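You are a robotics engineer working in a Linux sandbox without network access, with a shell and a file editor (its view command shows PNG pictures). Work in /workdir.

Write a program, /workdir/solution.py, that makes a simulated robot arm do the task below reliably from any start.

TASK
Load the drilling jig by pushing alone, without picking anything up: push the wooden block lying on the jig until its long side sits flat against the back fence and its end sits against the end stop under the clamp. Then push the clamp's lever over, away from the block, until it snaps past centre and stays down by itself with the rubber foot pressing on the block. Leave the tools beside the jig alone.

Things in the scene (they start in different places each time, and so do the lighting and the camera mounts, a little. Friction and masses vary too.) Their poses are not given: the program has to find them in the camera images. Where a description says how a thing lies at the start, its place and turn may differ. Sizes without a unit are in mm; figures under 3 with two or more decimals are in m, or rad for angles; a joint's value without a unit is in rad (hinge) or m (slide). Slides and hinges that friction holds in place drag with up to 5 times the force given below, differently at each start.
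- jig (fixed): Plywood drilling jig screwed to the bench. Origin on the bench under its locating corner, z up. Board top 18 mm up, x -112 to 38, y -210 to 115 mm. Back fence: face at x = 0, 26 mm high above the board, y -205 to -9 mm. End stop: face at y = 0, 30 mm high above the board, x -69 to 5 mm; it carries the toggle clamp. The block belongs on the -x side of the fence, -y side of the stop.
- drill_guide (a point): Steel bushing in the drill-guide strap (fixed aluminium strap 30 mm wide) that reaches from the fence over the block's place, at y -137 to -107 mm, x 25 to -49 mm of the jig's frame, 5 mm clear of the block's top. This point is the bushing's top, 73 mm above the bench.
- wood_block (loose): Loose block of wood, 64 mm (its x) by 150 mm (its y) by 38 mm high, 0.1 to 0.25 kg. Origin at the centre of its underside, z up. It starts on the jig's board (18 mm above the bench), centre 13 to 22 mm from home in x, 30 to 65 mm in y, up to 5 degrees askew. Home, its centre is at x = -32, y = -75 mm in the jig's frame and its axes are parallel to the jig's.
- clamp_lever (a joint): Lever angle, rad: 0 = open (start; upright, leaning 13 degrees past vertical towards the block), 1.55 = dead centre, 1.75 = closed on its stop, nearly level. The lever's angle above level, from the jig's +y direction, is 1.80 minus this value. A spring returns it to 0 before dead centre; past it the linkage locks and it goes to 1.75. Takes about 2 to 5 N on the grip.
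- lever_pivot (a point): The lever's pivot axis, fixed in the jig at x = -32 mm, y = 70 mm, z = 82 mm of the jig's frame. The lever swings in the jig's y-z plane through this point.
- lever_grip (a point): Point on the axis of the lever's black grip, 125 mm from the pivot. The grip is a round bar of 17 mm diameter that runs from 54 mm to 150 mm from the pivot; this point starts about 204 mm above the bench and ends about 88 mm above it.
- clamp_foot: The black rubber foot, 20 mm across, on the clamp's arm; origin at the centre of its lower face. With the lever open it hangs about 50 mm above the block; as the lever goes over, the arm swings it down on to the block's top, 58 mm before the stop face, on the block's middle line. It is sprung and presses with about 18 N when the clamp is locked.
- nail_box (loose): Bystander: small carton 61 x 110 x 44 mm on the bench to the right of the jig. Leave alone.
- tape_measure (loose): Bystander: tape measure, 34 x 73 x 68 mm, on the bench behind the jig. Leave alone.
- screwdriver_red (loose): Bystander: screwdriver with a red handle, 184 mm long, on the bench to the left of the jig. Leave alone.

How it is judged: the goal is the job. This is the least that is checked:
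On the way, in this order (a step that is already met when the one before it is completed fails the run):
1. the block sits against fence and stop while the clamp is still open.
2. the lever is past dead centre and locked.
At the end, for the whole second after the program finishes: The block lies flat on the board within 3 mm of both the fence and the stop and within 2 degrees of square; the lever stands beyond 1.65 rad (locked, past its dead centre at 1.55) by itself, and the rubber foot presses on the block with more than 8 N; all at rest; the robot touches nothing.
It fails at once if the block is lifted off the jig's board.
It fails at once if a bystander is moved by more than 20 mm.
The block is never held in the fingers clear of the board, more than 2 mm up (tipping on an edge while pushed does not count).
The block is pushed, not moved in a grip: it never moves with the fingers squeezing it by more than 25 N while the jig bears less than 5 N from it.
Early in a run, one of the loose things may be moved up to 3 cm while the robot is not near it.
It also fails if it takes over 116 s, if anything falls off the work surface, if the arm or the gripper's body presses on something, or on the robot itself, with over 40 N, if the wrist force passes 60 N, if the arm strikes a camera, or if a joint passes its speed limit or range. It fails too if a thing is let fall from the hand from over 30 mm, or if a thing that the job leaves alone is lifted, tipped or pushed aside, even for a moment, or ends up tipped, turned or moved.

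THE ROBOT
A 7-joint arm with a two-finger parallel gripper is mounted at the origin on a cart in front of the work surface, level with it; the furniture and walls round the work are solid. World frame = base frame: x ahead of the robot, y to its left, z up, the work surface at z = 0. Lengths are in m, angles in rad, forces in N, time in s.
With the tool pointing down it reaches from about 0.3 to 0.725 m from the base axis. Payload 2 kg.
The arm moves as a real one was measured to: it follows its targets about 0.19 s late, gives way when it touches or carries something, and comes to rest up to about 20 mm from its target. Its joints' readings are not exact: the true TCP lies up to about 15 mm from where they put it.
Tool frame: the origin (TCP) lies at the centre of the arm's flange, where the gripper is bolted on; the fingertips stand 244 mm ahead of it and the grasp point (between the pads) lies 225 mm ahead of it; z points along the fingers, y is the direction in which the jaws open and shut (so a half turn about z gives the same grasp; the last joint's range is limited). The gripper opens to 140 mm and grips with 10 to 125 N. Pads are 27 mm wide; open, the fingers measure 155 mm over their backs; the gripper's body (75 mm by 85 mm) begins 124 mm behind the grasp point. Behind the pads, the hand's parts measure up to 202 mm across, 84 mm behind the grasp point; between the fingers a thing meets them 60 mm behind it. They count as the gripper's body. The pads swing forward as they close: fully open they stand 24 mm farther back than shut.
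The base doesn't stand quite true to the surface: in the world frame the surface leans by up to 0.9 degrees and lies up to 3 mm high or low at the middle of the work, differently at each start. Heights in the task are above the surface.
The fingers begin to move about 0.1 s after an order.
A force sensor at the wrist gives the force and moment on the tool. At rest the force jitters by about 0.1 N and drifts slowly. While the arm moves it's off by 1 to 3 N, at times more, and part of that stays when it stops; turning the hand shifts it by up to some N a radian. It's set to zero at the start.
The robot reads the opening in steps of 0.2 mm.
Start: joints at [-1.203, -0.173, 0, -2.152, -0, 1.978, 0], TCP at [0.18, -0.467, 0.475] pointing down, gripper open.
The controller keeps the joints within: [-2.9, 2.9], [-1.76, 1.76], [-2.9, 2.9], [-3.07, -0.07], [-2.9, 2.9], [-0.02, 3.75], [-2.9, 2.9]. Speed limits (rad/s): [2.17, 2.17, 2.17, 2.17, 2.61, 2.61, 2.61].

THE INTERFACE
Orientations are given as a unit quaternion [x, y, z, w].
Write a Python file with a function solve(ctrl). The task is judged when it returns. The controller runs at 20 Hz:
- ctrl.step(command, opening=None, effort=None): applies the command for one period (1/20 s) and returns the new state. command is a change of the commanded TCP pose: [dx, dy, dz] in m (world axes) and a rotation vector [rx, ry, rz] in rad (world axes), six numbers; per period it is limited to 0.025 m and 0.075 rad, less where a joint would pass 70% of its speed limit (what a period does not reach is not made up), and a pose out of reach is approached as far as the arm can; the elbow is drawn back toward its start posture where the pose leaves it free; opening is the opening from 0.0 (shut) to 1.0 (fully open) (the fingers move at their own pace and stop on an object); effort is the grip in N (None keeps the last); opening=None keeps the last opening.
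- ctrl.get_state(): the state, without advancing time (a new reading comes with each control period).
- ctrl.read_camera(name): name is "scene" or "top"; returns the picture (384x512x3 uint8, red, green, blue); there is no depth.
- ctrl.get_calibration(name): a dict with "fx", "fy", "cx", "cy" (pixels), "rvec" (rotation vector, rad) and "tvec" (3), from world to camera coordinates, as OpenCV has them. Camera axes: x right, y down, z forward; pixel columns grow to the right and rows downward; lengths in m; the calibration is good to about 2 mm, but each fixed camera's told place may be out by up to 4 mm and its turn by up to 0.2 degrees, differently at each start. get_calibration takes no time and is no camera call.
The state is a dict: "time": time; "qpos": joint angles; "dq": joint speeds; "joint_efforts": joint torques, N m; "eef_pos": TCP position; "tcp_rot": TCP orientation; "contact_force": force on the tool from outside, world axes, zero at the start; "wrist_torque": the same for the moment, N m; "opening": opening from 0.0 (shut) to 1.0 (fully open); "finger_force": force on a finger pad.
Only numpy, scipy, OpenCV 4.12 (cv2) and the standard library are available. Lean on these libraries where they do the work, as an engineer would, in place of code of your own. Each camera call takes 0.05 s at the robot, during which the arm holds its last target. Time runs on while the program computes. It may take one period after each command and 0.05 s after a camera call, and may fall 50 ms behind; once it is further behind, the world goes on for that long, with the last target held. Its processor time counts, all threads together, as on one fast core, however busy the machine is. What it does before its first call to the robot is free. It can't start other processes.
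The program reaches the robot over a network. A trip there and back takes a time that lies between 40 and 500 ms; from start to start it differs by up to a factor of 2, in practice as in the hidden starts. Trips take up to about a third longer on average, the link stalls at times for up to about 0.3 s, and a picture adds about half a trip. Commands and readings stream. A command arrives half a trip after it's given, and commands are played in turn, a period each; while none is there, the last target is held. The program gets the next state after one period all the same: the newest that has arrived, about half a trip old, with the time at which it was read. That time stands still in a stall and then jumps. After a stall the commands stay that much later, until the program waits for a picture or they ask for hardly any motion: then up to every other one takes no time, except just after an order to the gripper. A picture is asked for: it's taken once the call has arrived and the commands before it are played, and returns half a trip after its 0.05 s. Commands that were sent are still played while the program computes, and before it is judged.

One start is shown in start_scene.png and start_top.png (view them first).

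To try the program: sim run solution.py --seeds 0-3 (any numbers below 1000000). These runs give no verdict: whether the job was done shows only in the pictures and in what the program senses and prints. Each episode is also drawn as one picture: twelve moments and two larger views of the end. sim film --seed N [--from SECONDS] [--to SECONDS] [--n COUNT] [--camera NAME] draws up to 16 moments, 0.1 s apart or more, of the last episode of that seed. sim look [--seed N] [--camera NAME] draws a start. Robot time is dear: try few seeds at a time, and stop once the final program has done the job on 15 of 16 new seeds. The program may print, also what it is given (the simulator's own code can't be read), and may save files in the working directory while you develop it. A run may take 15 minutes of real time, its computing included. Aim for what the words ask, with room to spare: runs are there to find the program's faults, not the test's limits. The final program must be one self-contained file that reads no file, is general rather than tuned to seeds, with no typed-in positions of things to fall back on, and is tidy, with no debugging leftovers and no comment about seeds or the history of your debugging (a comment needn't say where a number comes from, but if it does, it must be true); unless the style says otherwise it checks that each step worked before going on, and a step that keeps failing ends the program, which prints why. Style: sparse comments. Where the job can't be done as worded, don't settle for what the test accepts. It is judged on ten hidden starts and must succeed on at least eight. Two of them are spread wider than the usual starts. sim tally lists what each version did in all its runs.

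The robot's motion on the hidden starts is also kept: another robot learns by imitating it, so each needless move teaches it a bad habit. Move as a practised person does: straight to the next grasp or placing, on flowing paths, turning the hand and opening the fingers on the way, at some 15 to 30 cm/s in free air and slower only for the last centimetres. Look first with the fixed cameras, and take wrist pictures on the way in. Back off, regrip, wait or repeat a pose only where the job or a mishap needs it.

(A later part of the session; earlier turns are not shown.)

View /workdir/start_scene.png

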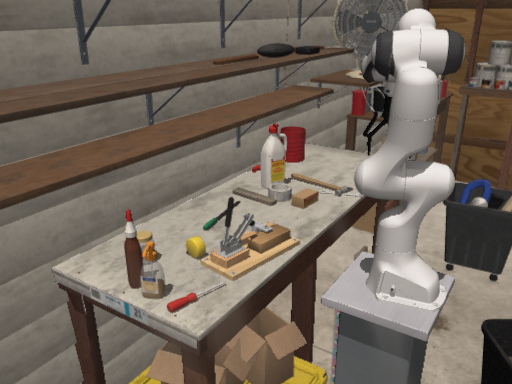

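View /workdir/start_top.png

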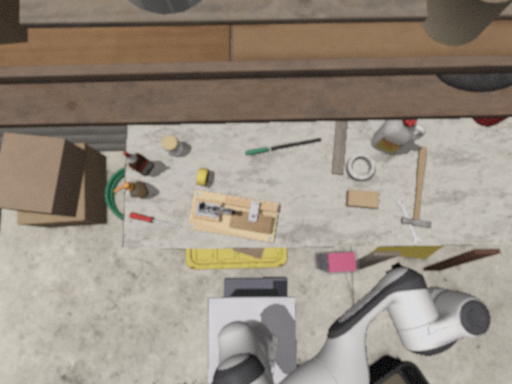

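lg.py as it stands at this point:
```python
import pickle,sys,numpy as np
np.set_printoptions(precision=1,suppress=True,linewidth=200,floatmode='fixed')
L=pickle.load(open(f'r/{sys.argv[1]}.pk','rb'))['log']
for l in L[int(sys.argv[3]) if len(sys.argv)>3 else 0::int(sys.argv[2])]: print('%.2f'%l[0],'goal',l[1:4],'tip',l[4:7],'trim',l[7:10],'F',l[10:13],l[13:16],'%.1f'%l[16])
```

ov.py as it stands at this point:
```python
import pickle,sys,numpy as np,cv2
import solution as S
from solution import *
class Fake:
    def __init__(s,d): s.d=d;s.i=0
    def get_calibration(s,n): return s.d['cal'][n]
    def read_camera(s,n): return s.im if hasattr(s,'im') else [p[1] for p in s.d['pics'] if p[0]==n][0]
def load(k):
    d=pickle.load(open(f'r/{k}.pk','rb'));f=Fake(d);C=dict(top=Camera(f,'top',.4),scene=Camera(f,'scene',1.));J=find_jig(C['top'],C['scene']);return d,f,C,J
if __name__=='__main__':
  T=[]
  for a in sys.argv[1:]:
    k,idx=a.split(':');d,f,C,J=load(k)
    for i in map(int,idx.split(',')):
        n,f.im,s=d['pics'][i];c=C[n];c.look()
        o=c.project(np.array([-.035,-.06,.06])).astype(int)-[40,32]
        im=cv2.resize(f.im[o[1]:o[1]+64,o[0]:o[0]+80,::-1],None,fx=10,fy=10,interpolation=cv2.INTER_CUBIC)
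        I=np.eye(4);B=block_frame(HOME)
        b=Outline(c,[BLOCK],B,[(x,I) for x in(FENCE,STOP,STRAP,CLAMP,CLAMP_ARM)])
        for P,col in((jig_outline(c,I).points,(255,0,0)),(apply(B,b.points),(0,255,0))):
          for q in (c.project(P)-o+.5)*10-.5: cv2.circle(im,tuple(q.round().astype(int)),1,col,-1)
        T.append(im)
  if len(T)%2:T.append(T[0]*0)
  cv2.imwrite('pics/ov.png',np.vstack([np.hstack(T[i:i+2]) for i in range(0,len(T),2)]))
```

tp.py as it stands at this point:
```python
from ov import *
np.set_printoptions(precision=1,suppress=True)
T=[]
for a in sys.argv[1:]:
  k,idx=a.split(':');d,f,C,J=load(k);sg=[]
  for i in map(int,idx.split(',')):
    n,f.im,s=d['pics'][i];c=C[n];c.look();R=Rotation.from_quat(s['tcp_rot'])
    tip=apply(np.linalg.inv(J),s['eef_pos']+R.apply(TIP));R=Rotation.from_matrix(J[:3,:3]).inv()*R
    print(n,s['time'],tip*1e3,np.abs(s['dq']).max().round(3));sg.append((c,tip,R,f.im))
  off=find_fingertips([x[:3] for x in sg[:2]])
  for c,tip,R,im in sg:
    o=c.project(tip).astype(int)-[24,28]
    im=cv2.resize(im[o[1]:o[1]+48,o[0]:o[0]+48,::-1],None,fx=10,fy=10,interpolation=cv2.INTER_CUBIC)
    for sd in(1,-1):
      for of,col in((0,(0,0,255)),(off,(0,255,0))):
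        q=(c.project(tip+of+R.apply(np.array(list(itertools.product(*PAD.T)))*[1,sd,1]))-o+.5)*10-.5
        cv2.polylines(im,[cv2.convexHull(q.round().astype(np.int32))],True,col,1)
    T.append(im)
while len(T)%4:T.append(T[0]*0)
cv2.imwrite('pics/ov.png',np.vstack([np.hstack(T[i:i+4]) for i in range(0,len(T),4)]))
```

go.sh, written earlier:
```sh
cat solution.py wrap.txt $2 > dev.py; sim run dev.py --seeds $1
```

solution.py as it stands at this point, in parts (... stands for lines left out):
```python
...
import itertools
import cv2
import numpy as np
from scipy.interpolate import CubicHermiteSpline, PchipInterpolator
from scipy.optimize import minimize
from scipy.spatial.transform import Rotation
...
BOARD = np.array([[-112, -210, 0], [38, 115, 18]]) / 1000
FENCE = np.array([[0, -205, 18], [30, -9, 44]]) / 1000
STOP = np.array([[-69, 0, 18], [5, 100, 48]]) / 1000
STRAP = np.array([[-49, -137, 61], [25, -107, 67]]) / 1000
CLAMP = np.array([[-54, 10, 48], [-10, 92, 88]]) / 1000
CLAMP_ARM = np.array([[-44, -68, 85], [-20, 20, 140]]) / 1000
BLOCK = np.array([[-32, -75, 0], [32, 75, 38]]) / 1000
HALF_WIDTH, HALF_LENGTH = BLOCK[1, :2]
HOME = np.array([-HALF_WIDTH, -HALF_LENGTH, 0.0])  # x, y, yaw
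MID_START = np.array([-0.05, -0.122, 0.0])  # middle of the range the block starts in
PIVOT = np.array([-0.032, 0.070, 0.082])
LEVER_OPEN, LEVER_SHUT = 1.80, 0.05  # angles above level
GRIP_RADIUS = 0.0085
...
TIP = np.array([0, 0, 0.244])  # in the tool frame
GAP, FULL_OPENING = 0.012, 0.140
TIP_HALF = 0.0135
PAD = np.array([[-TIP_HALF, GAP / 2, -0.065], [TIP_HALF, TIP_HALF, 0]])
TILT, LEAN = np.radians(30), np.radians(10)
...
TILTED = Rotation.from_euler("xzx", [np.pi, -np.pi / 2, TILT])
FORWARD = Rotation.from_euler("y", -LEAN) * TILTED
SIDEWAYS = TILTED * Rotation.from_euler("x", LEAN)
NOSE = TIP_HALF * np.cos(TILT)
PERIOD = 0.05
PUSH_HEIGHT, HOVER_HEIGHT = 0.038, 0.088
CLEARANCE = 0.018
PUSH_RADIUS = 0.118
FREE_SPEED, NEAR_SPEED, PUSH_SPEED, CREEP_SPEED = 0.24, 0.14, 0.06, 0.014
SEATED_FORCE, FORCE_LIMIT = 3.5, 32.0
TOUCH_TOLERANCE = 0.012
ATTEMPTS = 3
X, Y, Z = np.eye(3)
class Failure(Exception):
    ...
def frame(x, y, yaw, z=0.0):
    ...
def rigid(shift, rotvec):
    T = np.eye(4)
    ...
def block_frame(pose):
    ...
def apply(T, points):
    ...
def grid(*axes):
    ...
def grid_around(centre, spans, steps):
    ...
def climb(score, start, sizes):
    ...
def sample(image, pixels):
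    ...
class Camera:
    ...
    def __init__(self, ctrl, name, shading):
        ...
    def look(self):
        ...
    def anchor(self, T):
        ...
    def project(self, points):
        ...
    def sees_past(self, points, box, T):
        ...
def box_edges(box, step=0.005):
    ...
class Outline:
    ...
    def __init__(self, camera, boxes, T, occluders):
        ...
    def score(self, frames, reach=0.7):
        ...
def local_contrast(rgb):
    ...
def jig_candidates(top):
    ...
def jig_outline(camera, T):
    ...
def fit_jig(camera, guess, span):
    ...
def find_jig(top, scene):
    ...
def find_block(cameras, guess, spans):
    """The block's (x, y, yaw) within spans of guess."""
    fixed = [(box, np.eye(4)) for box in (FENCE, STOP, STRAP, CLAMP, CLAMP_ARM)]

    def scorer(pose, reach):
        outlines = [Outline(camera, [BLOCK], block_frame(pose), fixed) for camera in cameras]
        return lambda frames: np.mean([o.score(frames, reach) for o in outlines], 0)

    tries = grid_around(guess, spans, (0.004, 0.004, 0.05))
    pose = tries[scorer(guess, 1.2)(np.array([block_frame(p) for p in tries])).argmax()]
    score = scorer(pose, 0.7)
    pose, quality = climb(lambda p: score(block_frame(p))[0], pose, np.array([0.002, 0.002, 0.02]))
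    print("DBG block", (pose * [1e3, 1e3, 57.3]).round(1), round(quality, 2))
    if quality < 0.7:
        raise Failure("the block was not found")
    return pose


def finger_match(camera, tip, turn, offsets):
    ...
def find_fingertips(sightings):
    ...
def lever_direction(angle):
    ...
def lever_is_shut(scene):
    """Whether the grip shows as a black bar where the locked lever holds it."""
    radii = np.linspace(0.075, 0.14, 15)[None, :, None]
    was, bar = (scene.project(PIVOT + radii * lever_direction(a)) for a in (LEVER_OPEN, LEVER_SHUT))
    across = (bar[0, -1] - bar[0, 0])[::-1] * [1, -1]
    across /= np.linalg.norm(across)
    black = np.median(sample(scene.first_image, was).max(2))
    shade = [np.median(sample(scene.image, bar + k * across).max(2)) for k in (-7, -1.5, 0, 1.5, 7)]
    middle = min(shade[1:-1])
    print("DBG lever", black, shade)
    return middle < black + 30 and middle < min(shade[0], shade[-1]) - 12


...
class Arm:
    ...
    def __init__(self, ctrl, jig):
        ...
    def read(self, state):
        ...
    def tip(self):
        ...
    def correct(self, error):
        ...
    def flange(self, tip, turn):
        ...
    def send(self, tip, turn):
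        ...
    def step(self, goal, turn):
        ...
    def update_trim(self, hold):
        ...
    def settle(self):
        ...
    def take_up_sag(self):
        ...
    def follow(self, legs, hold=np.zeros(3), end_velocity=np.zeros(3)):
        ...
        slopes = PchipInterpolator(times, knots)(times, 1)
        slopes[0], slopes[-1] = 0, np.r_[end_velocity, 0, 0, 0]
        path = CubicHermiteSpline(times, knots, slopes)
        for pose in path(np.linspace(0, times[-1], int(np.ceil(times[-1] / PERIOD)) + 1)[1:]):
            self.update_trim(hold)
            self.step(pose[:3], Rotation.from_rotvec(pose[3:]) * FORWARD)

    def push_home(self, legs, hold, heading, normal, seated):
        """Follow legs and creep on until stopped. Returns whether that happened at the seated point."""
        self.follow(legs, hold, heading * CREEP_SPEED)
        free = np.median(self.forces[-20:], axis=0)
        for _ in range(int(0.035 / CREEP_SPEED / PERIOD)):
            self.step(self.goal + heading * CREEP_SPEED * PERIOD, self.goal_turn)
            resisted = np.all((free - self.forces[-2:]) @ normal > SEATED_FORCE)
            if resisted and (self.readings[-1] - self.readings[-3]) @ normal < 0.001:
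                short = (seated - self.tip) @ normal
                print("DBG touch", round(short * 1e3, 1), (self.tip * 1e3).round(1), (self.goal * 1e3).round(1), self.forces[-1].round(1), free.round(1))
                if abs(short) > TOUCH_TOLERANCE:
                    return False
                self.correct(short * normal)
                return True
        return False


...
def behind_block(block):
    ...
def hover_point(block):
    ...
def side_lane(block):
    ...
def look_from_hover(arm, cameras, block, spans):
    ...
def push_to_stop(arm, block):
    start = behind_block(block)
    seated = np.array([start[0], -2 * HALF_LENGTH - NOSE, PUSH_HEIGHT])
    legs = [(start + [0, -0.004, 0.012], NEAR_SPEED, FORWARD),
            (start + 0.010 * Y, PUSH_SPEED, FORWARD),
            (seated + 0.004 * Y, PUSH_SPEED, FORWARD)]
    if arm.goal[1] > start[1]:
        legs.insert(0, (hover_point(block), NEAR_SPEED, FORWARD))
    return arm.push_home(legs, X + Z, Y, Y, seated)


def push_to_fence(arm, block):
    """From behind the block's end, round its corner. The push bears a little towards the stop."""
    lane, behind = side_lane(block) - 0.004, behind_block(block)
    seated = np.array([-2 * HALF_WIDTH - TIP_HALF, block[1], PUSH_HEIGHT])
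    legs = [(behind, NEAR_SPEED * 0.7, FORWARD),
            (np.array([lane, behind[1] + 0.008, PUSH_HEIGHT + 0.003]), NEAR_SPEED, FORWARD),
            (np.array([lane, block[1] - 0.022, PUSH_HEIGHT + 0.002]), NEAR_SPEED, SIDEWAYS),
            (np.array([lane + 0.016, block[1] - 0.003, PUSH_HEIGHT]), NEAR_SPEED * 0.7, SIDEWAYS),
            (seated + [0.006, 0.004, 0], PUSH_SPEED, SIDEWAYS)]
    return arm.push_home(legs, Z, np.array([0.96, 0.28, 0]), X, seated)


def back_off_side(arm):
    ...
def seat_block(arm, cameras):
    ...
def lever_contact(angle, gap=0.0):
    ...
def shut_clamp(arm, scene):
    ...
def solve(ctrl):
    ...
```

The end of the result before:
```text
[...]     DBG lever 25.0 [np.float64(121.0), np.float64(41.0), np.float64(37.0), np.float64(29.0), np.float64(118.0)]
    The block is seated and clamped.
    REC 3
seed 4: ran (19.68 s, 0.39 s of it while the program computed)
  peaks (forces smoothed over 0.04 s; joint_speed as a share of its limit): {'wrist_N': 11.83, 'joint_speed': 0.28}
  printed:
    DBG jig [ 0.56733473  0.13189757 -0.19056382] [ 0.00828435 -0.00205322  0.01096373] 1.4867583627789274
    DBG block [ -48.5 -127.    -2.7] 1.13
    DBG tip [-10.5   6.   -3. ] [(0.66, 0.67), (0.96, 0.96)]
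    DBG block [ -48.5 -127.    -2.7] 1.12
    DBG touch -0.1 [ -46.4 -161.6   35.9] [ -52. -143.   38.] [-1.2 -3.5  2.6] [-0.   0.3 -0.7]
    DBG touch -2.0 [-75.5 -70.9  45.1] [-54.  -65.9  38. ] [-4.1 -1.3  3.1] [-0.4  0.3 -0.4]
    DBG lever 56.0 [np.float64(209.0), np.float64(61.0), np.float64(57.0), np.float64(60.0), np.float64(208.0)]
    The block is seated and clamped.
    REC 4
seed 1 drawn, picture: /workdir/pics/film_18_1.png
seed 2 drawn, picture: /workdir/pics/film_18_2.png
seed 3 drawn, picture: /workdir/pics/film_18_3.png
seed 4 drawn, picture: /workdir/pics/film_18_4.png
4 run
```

```bash
cd /workdir; python lg.py 4 3 45; python ov.py 1:4 2:4 3:4 4:4 >/dev/null;  cp pics/ov.png pics/ov1.png; python tp.py 1:2,3 2:2,3 3:2,3 4:2,3 >/dev/null
```

View /workdir/pics/ov1.png

View /workdir/pics/ov.png

View /workdir/pics/film_18_4.png

```text
3.97 goal [ -54.4 -248.1   89.5] tip [-128.4 -387.5  139.5] trim [0.0 0.0 0.0] F [ 0.1 -0.5 -0.8] [-10.5   0.0  11.3] 12.1
4.21 goal [ -52.0 -243.6   88.0] tip [-100.9 -332.0  120.3] trim [0.0 0.0 0.0] F [ 0.6  0.4 -0.5] [-6.7 -0.1  7.8] 12.1
4.35 goal [ -52.0 -243.6   88.0] tip [ -86.9 -304.1  110.3] trim [0.0 0.0 0.0] F [-0.3  0.4 -1.0] [-4.6 -0.2  5.8] 12.1
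4.51 goal [ -52.0 -243.6   88.0] tip [ -78.0 -283.4  101.3] trim [0.0 0.0 0.0] F [ 0.9  1.8 -1.3] [-3.3  0.1  4.8] 12.1
6.50 goal [ -56.1 -236.8   65.5] tip [ -67.6 -239.2   84.4] trim [0.0 0.0 0.6] F [-0.2  0.8 -0.5] [-0.3  0.0  1.7] 12.1
6.65 goal [ -52.0 -234.8   47.6] tip [ -67.6 -239.2   84.4] trim [0.0 0.0 0.6] F [-0.1  0.7 -0.3] [-0.3  0.0  1.7] 12.1
6.77 goal [ -52.0 -228.2   40.3] tip [ -67.6 -239.2   84.4] trim [0.0 0.0 0.6] F [-0.2  0.6 -0.3] [-0.3  0.0  1.7] 12.1
6.95 goal [ -52.0 -220.1   38.0] tip [ -67.6 -239.2   84.4] trim [0.0 0.0 0.6] F [-0.1  0.7 -0.4] [-0.3  0.0  1.7] 12.1
7.09 goal [ -52.0 -211.1   38.0] tip [ -66.1 -239.4   83.0] trim [0.0 0.0 0.6] F [-0.5  0.1  0.6] [-0.3 -0.1  1.4] 12.1
7.25 goal [ -52.0 -200.5   38.0] tip [ -61.2 -238.4   68.9] trim [0.0 0.0 0.6] F [0.1 0.4 0.1] [-0.6  0.1  0.4] 12.1
7.39 goal [ -52.0 -189.3   38.0] tip [ -61.2 -233.7   50.6] trim [0.0 0.0 0.6] F [-0.0  0.3 -1.0] [-0.4  0.9 -0.0] 12.1
7.54 goal [ -52.0 -178.4   38.0] tip [ -60.9 -227.0   39.1] trim [2.0 0.0 0.6] F [ 0.0  0.4 -1.1] [-0.2  1.3 -0.1] 12.1
7.67 goal [ -52.0 -168.9   38.0] tip [ -59.2 -220.6   36.7] trim [4.0 0.0 0.6] F [-0.2  0.6 -1.1] [-0.1  1.3 -0.0] 12.1
7.84 goal [ -52.0 -161.7   38.0] tip [ -55.4 -211.2   37.4] trim [4.4 0.0 1.0] F [ 0.3 -0.1 -0.7] [-0.0  0.9  0.3] 12.1
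8.00 goal [ -52.0 -157.7   38.0] tip [ -53.0 -201.9   37.0] trim [3.9 0.0 1.1] F [-0.4  0.0  0.6] [0.0 0.6 0.5] 12.1
8.15 goal [ -52.0 -155.6   38.0] tip [ -50.8 -192.1   36.8] trim [3.9 0.0 1.1] F [-0.1 -1.2  1.2] [0.1 0.4 0.7] 12.1
8.28 goal [ -52.0 -153.5   38.0] tip [ -48.9 -183.2   36.8] trim [3.9 0.0 1.1] F [-0.2 -0.4  1.2] [0.1 0.1 1.0] 12.1
8.45 goal [ -52.0 -151.4   38.0] tip [ -47.2 -173.0   36.7] trim [3.9 0.0 1.1] F [-0.6 -0.6  0.9] [ 0.0 -0.1  1.4] 12.1
8.61 goal [ -52.0 -149.3   38.0] tip [ -46.4 -165.7   36.4] trim [3.9 0.0 1.1] F [ 0.0 -0.9  0.7] [ 0.0 -0.1  1.5] 12.1
8.76 goal [ -52.0 -147.2   38.0] tip [ -46.5 -161.7   35.8] trim [3.9 0.0 1.1] F [-1.0 -2.6  2.4] [-0.0 -0.1  1.5] 12.1
8.90 goal [ -52.0 -145.1   38.0] tip [ -46.4 -161.7   35.9] trim [3.9 0.0 1.1] F [-0.9 -2.7  2.1] [-0.2 -0.2  1.4] 12.1
9.03 goal [ -52.0 -143.0   38.0] tip [ -46.4 -161.6   35.9] trim [3.9 0.0 1.1] F [-1.2 -3.5  2.6] [-0.2 -0.2  1.4] 12.1
9.18 goal [ -52.0 -156.0   38.0] tip [ -46.4 -161.6   36.0] trim [2.7 0.0 1.8] F [-1.8 -4.2  3.1] [-0.4 -0.3  1.3] 12.1
9.35 goal [ -52.0 -175.9   38.0] tip [ -46.3 -161.5   36.0] trim [1.8 0.0 2.2] F [-2.3 -5.2  3.7] [-0.6 -0.3  1.2] 12.1
9.50 goal [ -56.4 -179.5   38.2] tip [ -46.3 -161.4   36.1] trim [1.2 0.0 2.5] F [-2.3 -6.0  3.9] [-0.7 -0.4  1.2] 12.1
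9.65 goal [ -82.0 -177.8   39.3] tip [ -46.3 -161.3   36.1] trim [0.8 0.0 2.7] F [-2.5 -6.7  4.4] [-0.8 -0.5  1.1] 12.1
9.81 goal [-110.5 -174.7   40.6] tip [ -46.3 -161.9   36.2] trim [0.6 0.0 2.9] F [ 0.0 -1.5  1.5] [-0.9 -0.5  1.0] 12.1
9.95 goal [-119.5 -169.9   41.0] tip [ -46.3 -166.2   35.7] trim [0.4 0.0 3.2] F [-0.1  0.9 -0.6] [-1.0 -0.4  0.6] 12.1
10.10 goal [-119.5 -152.2   40.9] tip [ -46.2 -177.8   35.4] trim [0.3 0.0 3.8] F [-0.4  0.3 -0.6] [-1.0 -0.6  0.7] 12.1
10.23 goal [-119.5 -125.9   40.6] tip [ -50.6 -182.6   33.6] trim [0.2 0.0 4.6] F [ 1.2  0.9 -0.2] [-1.1 -0.8  2.3] 12.1
10.38 goal [-119.5 -102.2   40.1] tip [ -68.9 -183.0   31.5] trim [0.1 0.0 6.4] F [ 1.8  0.4 -0.2] [-1.3 -0.7  4.0] 12.1
10.55 goal [-115.3  -87.3   39.2] tip [-100.0 -181.0   31.5] trim [0.1 0.0 8.1] F [-1.4  0.3 -0.6] [-1.5 -0.1  4.4] 12.1
10.71 goal [-103.7  -78.0   38.0] tip [-114.9 -172.6   35.1] trim [0.1 0.0 9.3] F [-0.8 -0.6 -0.6] [-1.2 -0.1  4.2] 12.1
10.84 goal [-93.4 -75.0  38.0] tip [-117.4 -153.7   39.1] trim [0.0 0.0 8.9] F [-0.4 -0.9 -0.3] [-0.2 -0.4  3.9] 12.1
10.98 goal [-82.6 -72.8  38.0] tip [-117.5 -128.0   40.3] trim [0.0 0.0 8.0] F [ 0.3  0.9 -0.4] [ 0.3 -0.1  2.8] 12.1
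11.15 goal [-74.3 -71.5  38.0] tip [-118.9  -99.9   41.0] trim [0.0 0.0 7.3] F [-0.3  1.3 -0.2] [0.2 0.4 2.1] 12.1
11.29 goal [-70.8 -70.8  38.0] tip [-118.0  -86.8   41.6] trim [0.0 0.0 6.9] F [-0.7  1.3 -0.8] [-0.2  0.4  1.9] 12.1
11.45 goal [-68.8 -70.2  38.0] tip [-112.5  -80.7   45.1] trim [0.0 0.0 6.9] F [-0.4  1.4 -0.5] [-0.4  0.1  1.7] 12.1
11.59 goal [-66.8 -69.6  38.0] tip [-103.0  -77.6   48.4] trim [0.0 0.0 6.9] F [-0.6  0.6 -0.3] [-0.3 -0.3  1.4] 12.1
11.75 goal [-64.8 -69.0  38.0] tip [-92.0 -74.4  48.8] trim [0.0 0.0 6.9] F [ 0.1  1.0 -0.4] [-0.2 -0.4  1.2] 12.1
11.89 goal [-62.8 -68.5  38.0] tip [-84.8 -72.6  47.2] trim [0.0 0.0 6.9] F [-1.3  0.2  1.0] [ 0.0 -0.3  1.1] 12.1
12.02 goal [-60.7 -67.9  38.0] tip [-81.5 -71.8  45.8] trim [0.0 0.0 6.9] F [-1.1  0.1  0.9] [ 0.2 -0.2  1.1] 12.1
12.17 goal [-58.7 -67.3  38.0] tip [-79.2 -71.1  45.2] trim [0.0 0.0 6.9] F [-1.2  0.2  0.8] [ 0.2 -0.2  1.1] 12.1
12.35 goal [-56.7 -66.7  38.0] tip [-76.7 -70.9  45.2] trim [0.0 0.0 6.9] F [-1.4 -0.2  1.0] [ 0.3 -0.2  0.9] 12.1
12.51 goal [-54.7 -66.1  38.0] tip [-75.4 -71.0  45.1] trim [0.0 0.0 6.9] F [-4.5 -1.3  4.0] [ 0.3 -0.2  0.9] 12.1
12.62 goal [-62.1 -65.9  38.1] tip [-77.5 -70.9  45.2] trim [0.0 0.0 6.9] F [-4.3 -1.1  2.9] [ 0.2 -0.2  0.9] 12.1
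12.78 goal [-82.5 -65.9  38.8] tip [-77.4 -70.9  45.2] trim [0.0 0.0 6.9] F [-5.7 -1.8  3.9] [ 0.2 -0.1  0.9] 12.1
12.93 goal [-95.5 -65.9  39.9] tip [-77.3 -70.9  45.2] trim [0.0 0.0 6.9] F [-7.1 -2.4  5.0] [ 0.1 -0.0  0.9] 12.1
13.10 goal [-95.5 -65.0  56.7] tip [-77.1 -71.0  45.2] trim [0.0 0.0 6.9] F [-8.5 -2.9  5.9] [ 0.1  0.3 -0.2] 12.1
13.22 goal [-95.5 -62.4  92.6] tip [-77.1 -70.9  45.2] trim [0.0 0.0 6.9] F [-8.8 -3.6  6.7] [ 0.3  1.0 -2.4] 12.1
13.40 goal [-95.5 -58.7 125.6] tip [-78.2 -70.2  44.7] trim [0.0 0.0 6.9] F [-0.2  0.4  0.1] [ 0.4  1.5 -3.9] 12.1
13.54 goal [-87.6 -52.5 144.1] tip [-84.3 -67.3  41.2] trim [0.0 0.0 6.9] F [ 0.4  0.7 -0.9] [ 0.3  1.9 -3.8] 12.1
13.70 goal [-64.0 -41.3 159.6] tip [-93.4 -65.7  39.6] trim [0.0 0.0 6.9] F [-1.2  1.2 -2.0] [ 0.1  2.1 -3.6] 12.1
13.86 goal [-40.2 -27.6 171.9] tip [-91.3 -67.8  55.3] trim [0.0 0.0 6.9] F [ 0.3 -0.1 -2.3] [-0.7  1.3 -2.3] 12.1
14.00 goal [-32.0 -14.2 180.2] tip [-90.1 -64.6  87.3] trim [0.0 0.0 6.9] F [-0.1  1.1 -0.2] [-0.9  0.5 -0.6] 12.1
14.12 goal [-32.0  -0.5 185.5] tip [-88.2 -60.1 117.1] trim [0.0 0.0 6.9] F [0.4 1.3 0.2] [-0.7 -0.4  0.1] 12.1
14.28 goal [-32.0  14.0 189.6] tip [-82.2 -54.1 147.1] trim [0.0 0.0 6.9] F [-1.6 -0.4 -0.4] [-0.5 -1.2  0.2] 12.1
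14.45 goal [-32.0  28.1 194.1] tip [-64.0 -44.3 168.0] trim [0.0 0.0 6.9] F [-0.3 -0.8  0.5] [-0.5 -1.7  0.1] 12.1
14.58 goal [-32.0  41.9 198.7] tip [-46.4 -32.8 180.4] trim [0.0 0.0 6.9] F [0.3 0.3 1.1] [-0.3 -1.9  0.0] 12.1
14.75 goal [-32.0  59.7 200.6] tip [-34.4 -17.5 186.4] trim [0.0 0.0 6.9] F [ 0.7 -0.0 -0.5] [-0.2 -1.5  0.1] 12.1
14.88 goal [-32.0  81.2 201.1] tip [-33.8  -4.3 188.6] trim [0.2 0.0 6.9] F [ 0.5  0.7 -1.2] [-0.0 -1.1  0.3] 12.1
15.05 goal [-32.0 101.7 196.8] tip [-36.2  12.7 193.3] trim [1.0 0.0 6.9] F [-0.0  0.0 -0.7] [ 0.1 -0.7  0.6] 12.1
15.21 goal [-32.0 121.1 189.4] tip [-38.2  27.2 198.6] trim [2.3 0.0 6.9] F [ 1.3 -1.7 -2.0] [ 0.1 -0.4  0.8] 12.1
15.35 goal [-32.0 138.9 178.7] tip [-38.1  34.4 200.5] trim [3.5 0.0 6.9] F [ 0.4 -4.2 -0.8] [-0.2 -0.2  0.6] 12.1
15.48 goal [-32.0 154.7 164.8] tip [-38.0  46.8 202.6] trim [4.4 0.0 6.9] F [-0.3 -4.0 -0.4] [-0.3 -0.1  0.6] 12.1
15.62 goal [-32.0 168.2 148.1] tip [-38.0  66.2 203.6] trim [5.2 0.0 6.9] F [-0.3 -3.2 -0.2] [-0.3 -0.2  0.6] 12.1
15.81 goal [-32.0 177.1 132.6] tip [-37.8  92.4 200.1] trim [5.9 0.0 6.9] F [-0.8 -2.9  1.1] [-0.3 -0.3  0.6] 12.1
15.94 goal [-32.0 182.3 120.3] tip [-37.5 109.8 194.5] trim [6.6 0.0 6.9] F [-0.8 -2.4  1.7] [-0.4 -0.2  0.8] 12.1
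16.09 goal [-32.0 184.6 111.9] tip [-37.3 128.0 185.3] trim [7.4 0.0 6.9] F [-1.2 -1.9  2.2] [-0.5 -0.2  1.0] 12.1
16.24 goal [-32.0 186.4 104.5] tip [-37.1 144.6 173.0] trim [8.1 0.0 6.9] F [-1.9 -0.6  3.5] [-0.8 -0.3  1.3] 12.1
16.40 goal [-32.0 187.6  99.2] tip [-37.1 160.4 156.6] trim [8.8 0.0 6.9] F [-1.6  0.4  4.1] [-0.8 -0.2  1.3] 12.1
16.54 goal [-32.0 188.0  97.3] tip [-36.5 169.9 142.6] trim [9.5 0.0 6.9] F [-1.5 -0.1  4.2] [-0.8  0.1  1.0] 12.1
16.70 goal [-32.0 185.9 109.7] tip [-35.0 175.5 129.6] trim [6.5 0.0 6.9] F [0.4 0.9 1.7] [-0.8  0.5  0.4] 12.1
16.84 goal [-32.0 181.0 139.5] tip [-33.7 176.6 117.9] trim [4.4 0.0 6.9] F [-0.8  0.7 -0.1] [-1.0  0.9 -0.1] 12.1
17.00 goal [-32.0 175.0 175.0] tip [-33.1 176.3 106.1] trim [3.0 0.0 6.9] F [-0.5  0.5 -0.3] [-1.2  1.2 -0.2] 12.1
17.14 goal [-32.0 170.1 204.8] tip [-32.0 177.3 104.3] trim [2.1 0.0 6.9] F [-3.0 -3.2  5.1] [-1.1  1.2 -0.3] 12.1
17.29 goal [-32.0 168.0 217.2] tip [-31.9 177.4 104.5] trim [1.4 0.0 6.9] F [-3.1 -3.7  3.9] [-1.1  1.1 -0.3] 12.1
```

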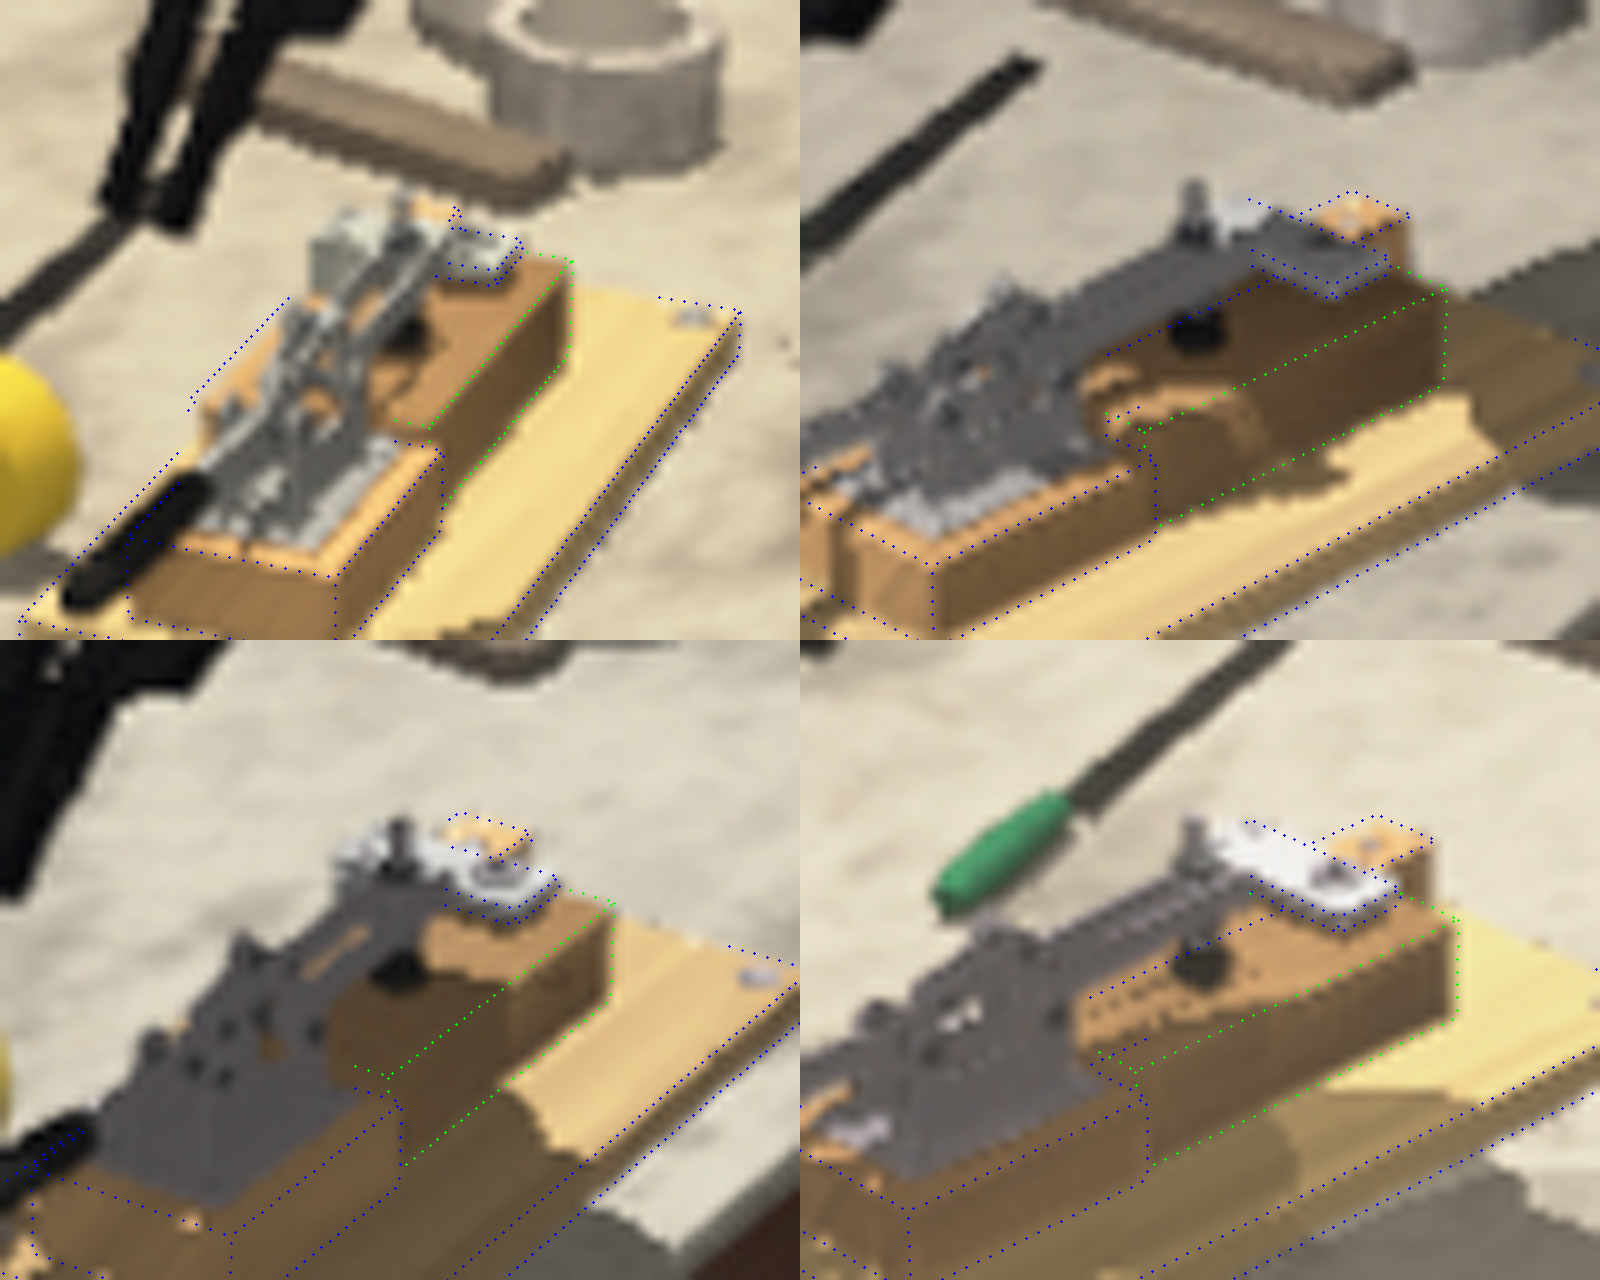

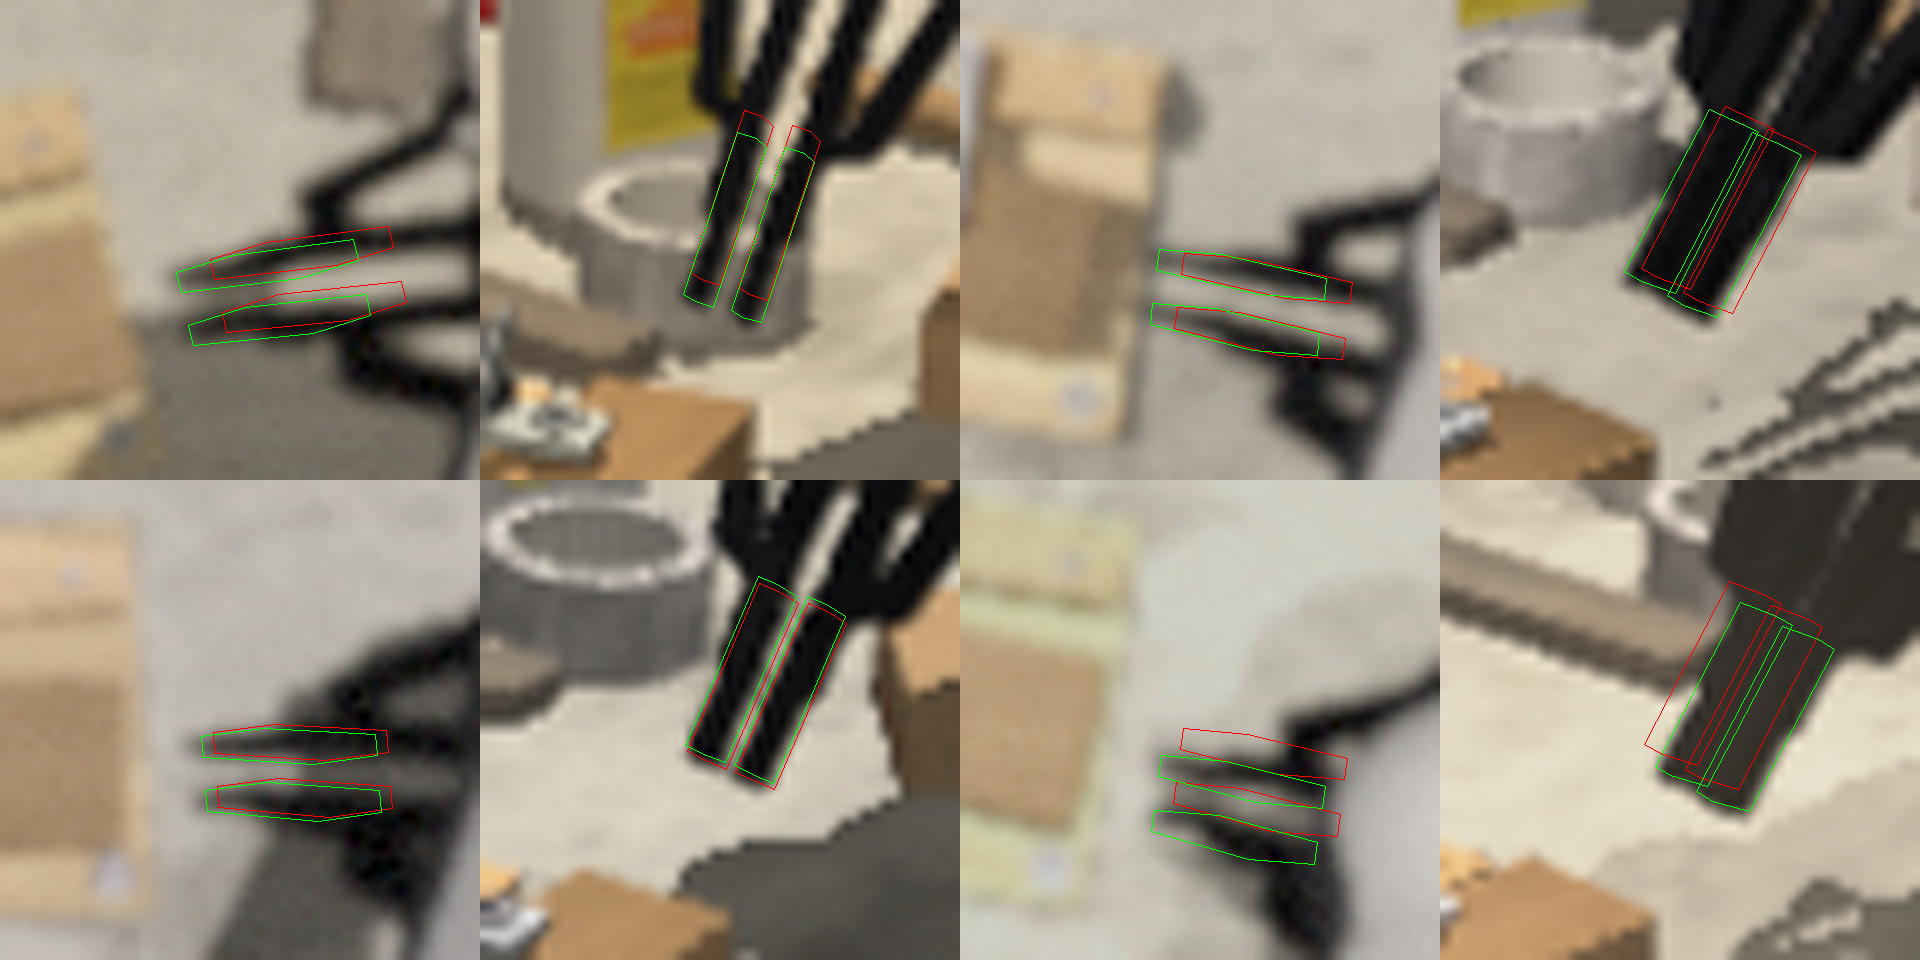

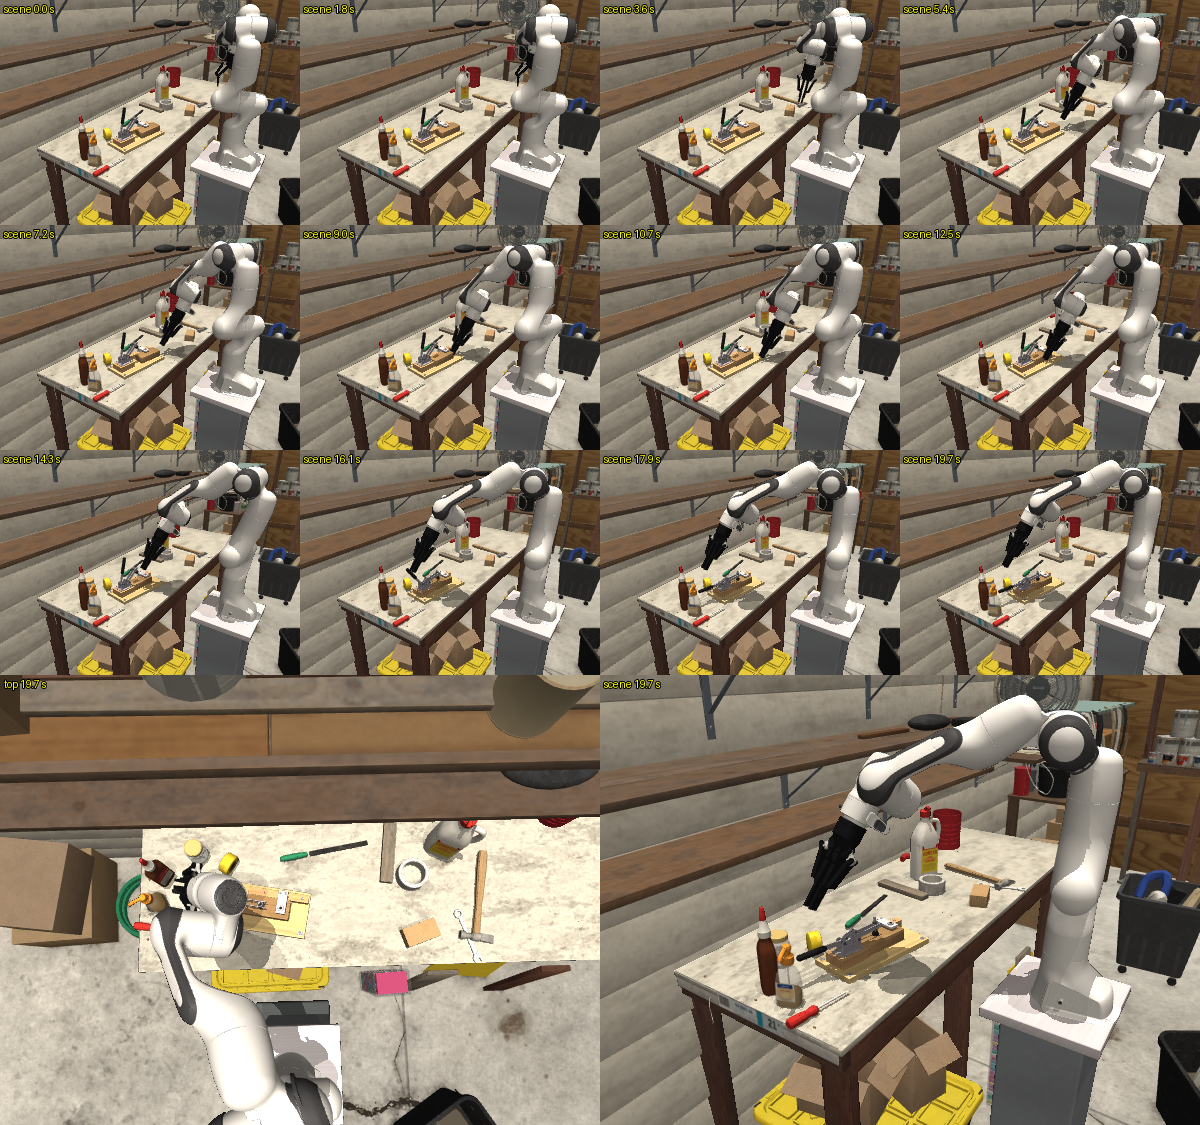

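```bash
cd /workdir; python - <<'E'
s=open('solution.py').read()
s=s.replace("""behind[1] + 0.008, PUSH_HEIGHT + 0.003])""","""behind[1] + 0.008, PUSH_HEIGHT + 0.006])""")
s=s.replace("(behind, NEAR_SPEED * 0.7, FORWARD)","(behind + 0.002 * Z, NEAR_SPEED * 0.7, FORWARD)")
s=s.replace("arm.push_home(legs, Z, np.array([0.96, 0.28, 0]), X, seated)","arm.push_home(legs, seated, X, np.array([0.96, 0.28, 0]))")
s=s.replace("arm.push_home(legs, X + Z, Y, Y, seated)","arm.push_home(legs, seated, Y, Y, hold=X + Z)")
s=s.replace("def push_home(self, legs, hold, heading, normal, seated):","def push_home(self, legs, seated, normal, heading, hold=np.zeros(3)):")
s=s.replace("np.linspace(0.075, 0.14, 15)","np.linspace(0.065, 0.115, 15)").replace("quality < 0.7","quality < 0.6")
s=s.replace("round(short * 1e3, 1)","round(float(short) * 1e3, 1)")
open('solution.py','w').write(s)
E
cat > gap.txt <<'E'

_seat=seat_block
def seat_block(arm,cams):
    _seat(arm,cams)
    clear=back_off_side(arm);b=HOME.copy()
    arm.follow([(clear, NEAR_SPEED * 0.7, SIDEWAYS), (clear + [0, -0.03, 0.065], NEAR_SPEED, SIDEWAYS),(hover_point(b)-.05*Y,.2,FORWARD)])
    print('after seat');look_from_hover(arm,cams,b,(.012,.012,.05));arm.follow([(hover_point(b),.1,FORWARD)])
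    push_to_stop(arm,b)
    arm.follow([(behind_block(b),.1,FORWARD),(hover_point(b)-.05*Y,.15,FORWARD)])
    print('after end again');look_from_hover(arm,cams,b,(.012,.012,.05));arm.follow([(hover_point(b),.1,FORWARD)])
    push_to_fence(arm,b)
_lc=lever_contact;_n=[0];_ls=lever_is_shut
def lever_contact(a,gap=0.): return _lc(max(a,.7) if _n[0]==0 else a,gap)
def lever_is_shut(s):
    _n[0]+=1;r=_ls(s);print('shut?',r);return r
E
sh go.sh 5-7 gap.txt
```

```text
seed 5: ran (37.5 s, 0.38 s of it while the program computed)
  peaks (forces smoothed over 0.04 s; joint_speed as a share of its limit): {'wrist_N': 12.02, 'joint_speed': 0.39}
  printed:
    DBG jig [ 0.5463171  -0.00680178 -0.09609285] [ 0.00740555 -0.0014018  -0.00353765] 1.6794860576942565
    DBG block [ -53.4 -125.    -4.4] 1.26
    DBG tip [-4.5 10.5  3. ] [(0.84, 0.85), (0.93, 0.95)]
    DBG block [ -53.3 -125.4   -4.5] 1.21
    DBG touch 0.3 [ -53.2 -162.    35.6] [ -59.2 -139.5   38. ] [-0.6 -5.4  0.9] [ 0.3 -1.5  0.4]
    DBG touch -2.1 [-75.4 -69.5  41.1] [-52.7 -65.5  38. ] [-3.9 -2.4  3.5] [-0.1 -1.4  0.1]
    after seat
    DBG tip [-6.  10.5  4.5] [(0.78, 0.79), (0.93, 0.95)]
    DBG block [-31.9 -68.8   0. ] 1.25
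    DBG touch -0.2 [ -36.3 -161.5   38.4] [ -32.  -138.1   38. ] [-0.8 -5.3  1.6] [ 0.  -1.4  0.4]
    after end again
    DBG tip [-1.5  7.5  0. ] [(0.79, 0.79), (0.94, 0.95)]
    DBG block [-32.  -68.9  -0.1] 1.25
    DBG touch -5.1 [-72.4 -67.9  41.1] [-48.7 -64.3  38. ] [-4.2 -2.5  3.3] [ 0.3 -1.4  0.1]
    DBG lever 22.0 [np.float64(220.0), np.float64(242.0), np.float64(243.0), np.float64(236.0), np.float64(189.0)]
    shut? False
    DBG lever 22.0 [np.float64(220.0), np.float64(22.0), np.float64(20.0), np.float64(45.0), np.float64(215.0)]
    shut? True
    The block is seated and clamped.
    REC 6
seed 6: ran (36.97 s, 0.38 s of it while the program computed)
  peaks (forces smoothed over 0.04 s; joint_speed as a share of its limit): {'wrist_N': 10.79, 'joint_speed': 0.43}
  printed:
    DBG jig [ 0.51489528 -0.04844118 -0.05932974] [ 0.00770281 -0.00452414  0.00763386] 1.407063990024843
    DBG block [ -47.3 -116.1   -0.7] 0.92
    DBG tip [ 0.   4.5 -4.5] [(0.74, 0.74), (0.93, 0.93)]
    DBG block [ -47.2 -116.3   -0.8] 0.92
    DBG touch 3.9 [ -43.1 -165.6   35.8] [ -48.2 -143.    38. ] [-0.3 -4.   1.8] [ 0.1 -0.4  0.9]
    DBG touch -3.0 [-74.5 -68.5  41.2] [-51.3 -65.1  38. ] [-3.9 -1.7  4. ] [ 0.1 -0.5  0.7]
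    after seat
    DBG tip [-1.5  6.  -3. ] [(0.68, 0.69), (0.95, 0.96)]
    DBG block [-35.7 -67.2   1.7] 0.96
    DBG touch 1.8 [ -37.1 -163.5   38.1] [ -32.  -136.7   38. ] [-0.6 -4.2  1.6] [ 0.3 -0.3  0.9]
    after end again
    DBG tip [ 3.   1.5 -6. ] [(0.72, 0.73), (0.95, 0.96)]
    DBG block [-35.6 -67.2   1.6] 0.97
    DBG touch -6.1 [-71.4 -66.8  40.6] [-47.3 -63.9  38. ] [-3.5 -1.9  2.5] [ 0.2 -0.3  0.7]
    DBG lever 59.0 [np.float64(171.0), np.float64(153.0), np.float64(176.0), np.float64(177.0), np.float64(154.0)]
    shut? False
    DBG lever 59.0 [np.float64(170.0), np.float64(62.0), np.float64(60.0), np.float64(100.0), np.float64(154.0)]
    shut? True
    The block is seated and clamped.
    REC 5
seed 7: ran (36.51 s, 0.4 s of it while the program computed)
  peaks (forces smoothed over 0.04 s; joint_speed as a share of its limit): {'wrist_N': 13.5, 'joint_speed': 0.33}
  printed:
    DBG jig [ 0.5565845   0.07541516 -0.12420083] [-0.00479548 -0.0005186  -0.01461249] 1.587034518357537
    DBG block [ -51.8 -109.5    4. ] 1.08
    DBG tip [-1.5  7.5 -1.5] [(0.76, 0.76), (0.95, 0.95)]
    DBG block [ -51.9 -109.8    4. ] 1.08
    DBG touch 2.6 [ -42.2 -164.3   34.4] [ -46.7 -143.7   38. ] [-1.  -4.7  1.6] [-0.1 -0.9  0.4]
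    DBG touch -4.4 [-73.1 -69.2  39.7] [-48.7 -64.3  38. ] [-5.5 -3.8  4.1] [-0.2 -0.8 -0. ]
    after seat
    DBG tip [-4.5  9.   0. ] [(0.7, 0.71), (0.95, 0.95)]
    DBG block [-32.7 -74.8   0.7] 1.11
    DBG touch -0.6 [ -34.9 -161.1   39.7] [ -32.  -139.5   38. ] [-2.1 -4.9  3.4] [ 0.1 -1.1  0.3]
    after end again
    DBG tip [-1.5  6.  -1.5] [(0.73, 0.74), (0.95, 0.96)]
    DBG block [-32.7 -74.5   0.7] 1.11
    DBG touch -4.2 [-73.3 -69.7  44.7] [-50.  -64.7  38. ] [-4.5 -2.7  3.1] [-0.1 -1.1  0. ]
    DBG lever 54.0 [np.float64(204.0), np.float64(127.0), np.float64(122.0), np.float64(111.0), np.float64(156.0)]
    shut? False
    DBG lever 54.0 [np.float64(203.0), np.float64(57.0), np.float64(56.0), np.float64(60.0), np.float64(186.0)]
    shut? True
    The block is seated and clamped.
    REC 7
seed 5 drawn, picture: /workdir/pics/film_21_5.png
seed 6 drawn, picture: /workdir/pics/film_21_6.png
seed 7 drawn, picture: /workdir/pics/film_21_7.png
3 run
```

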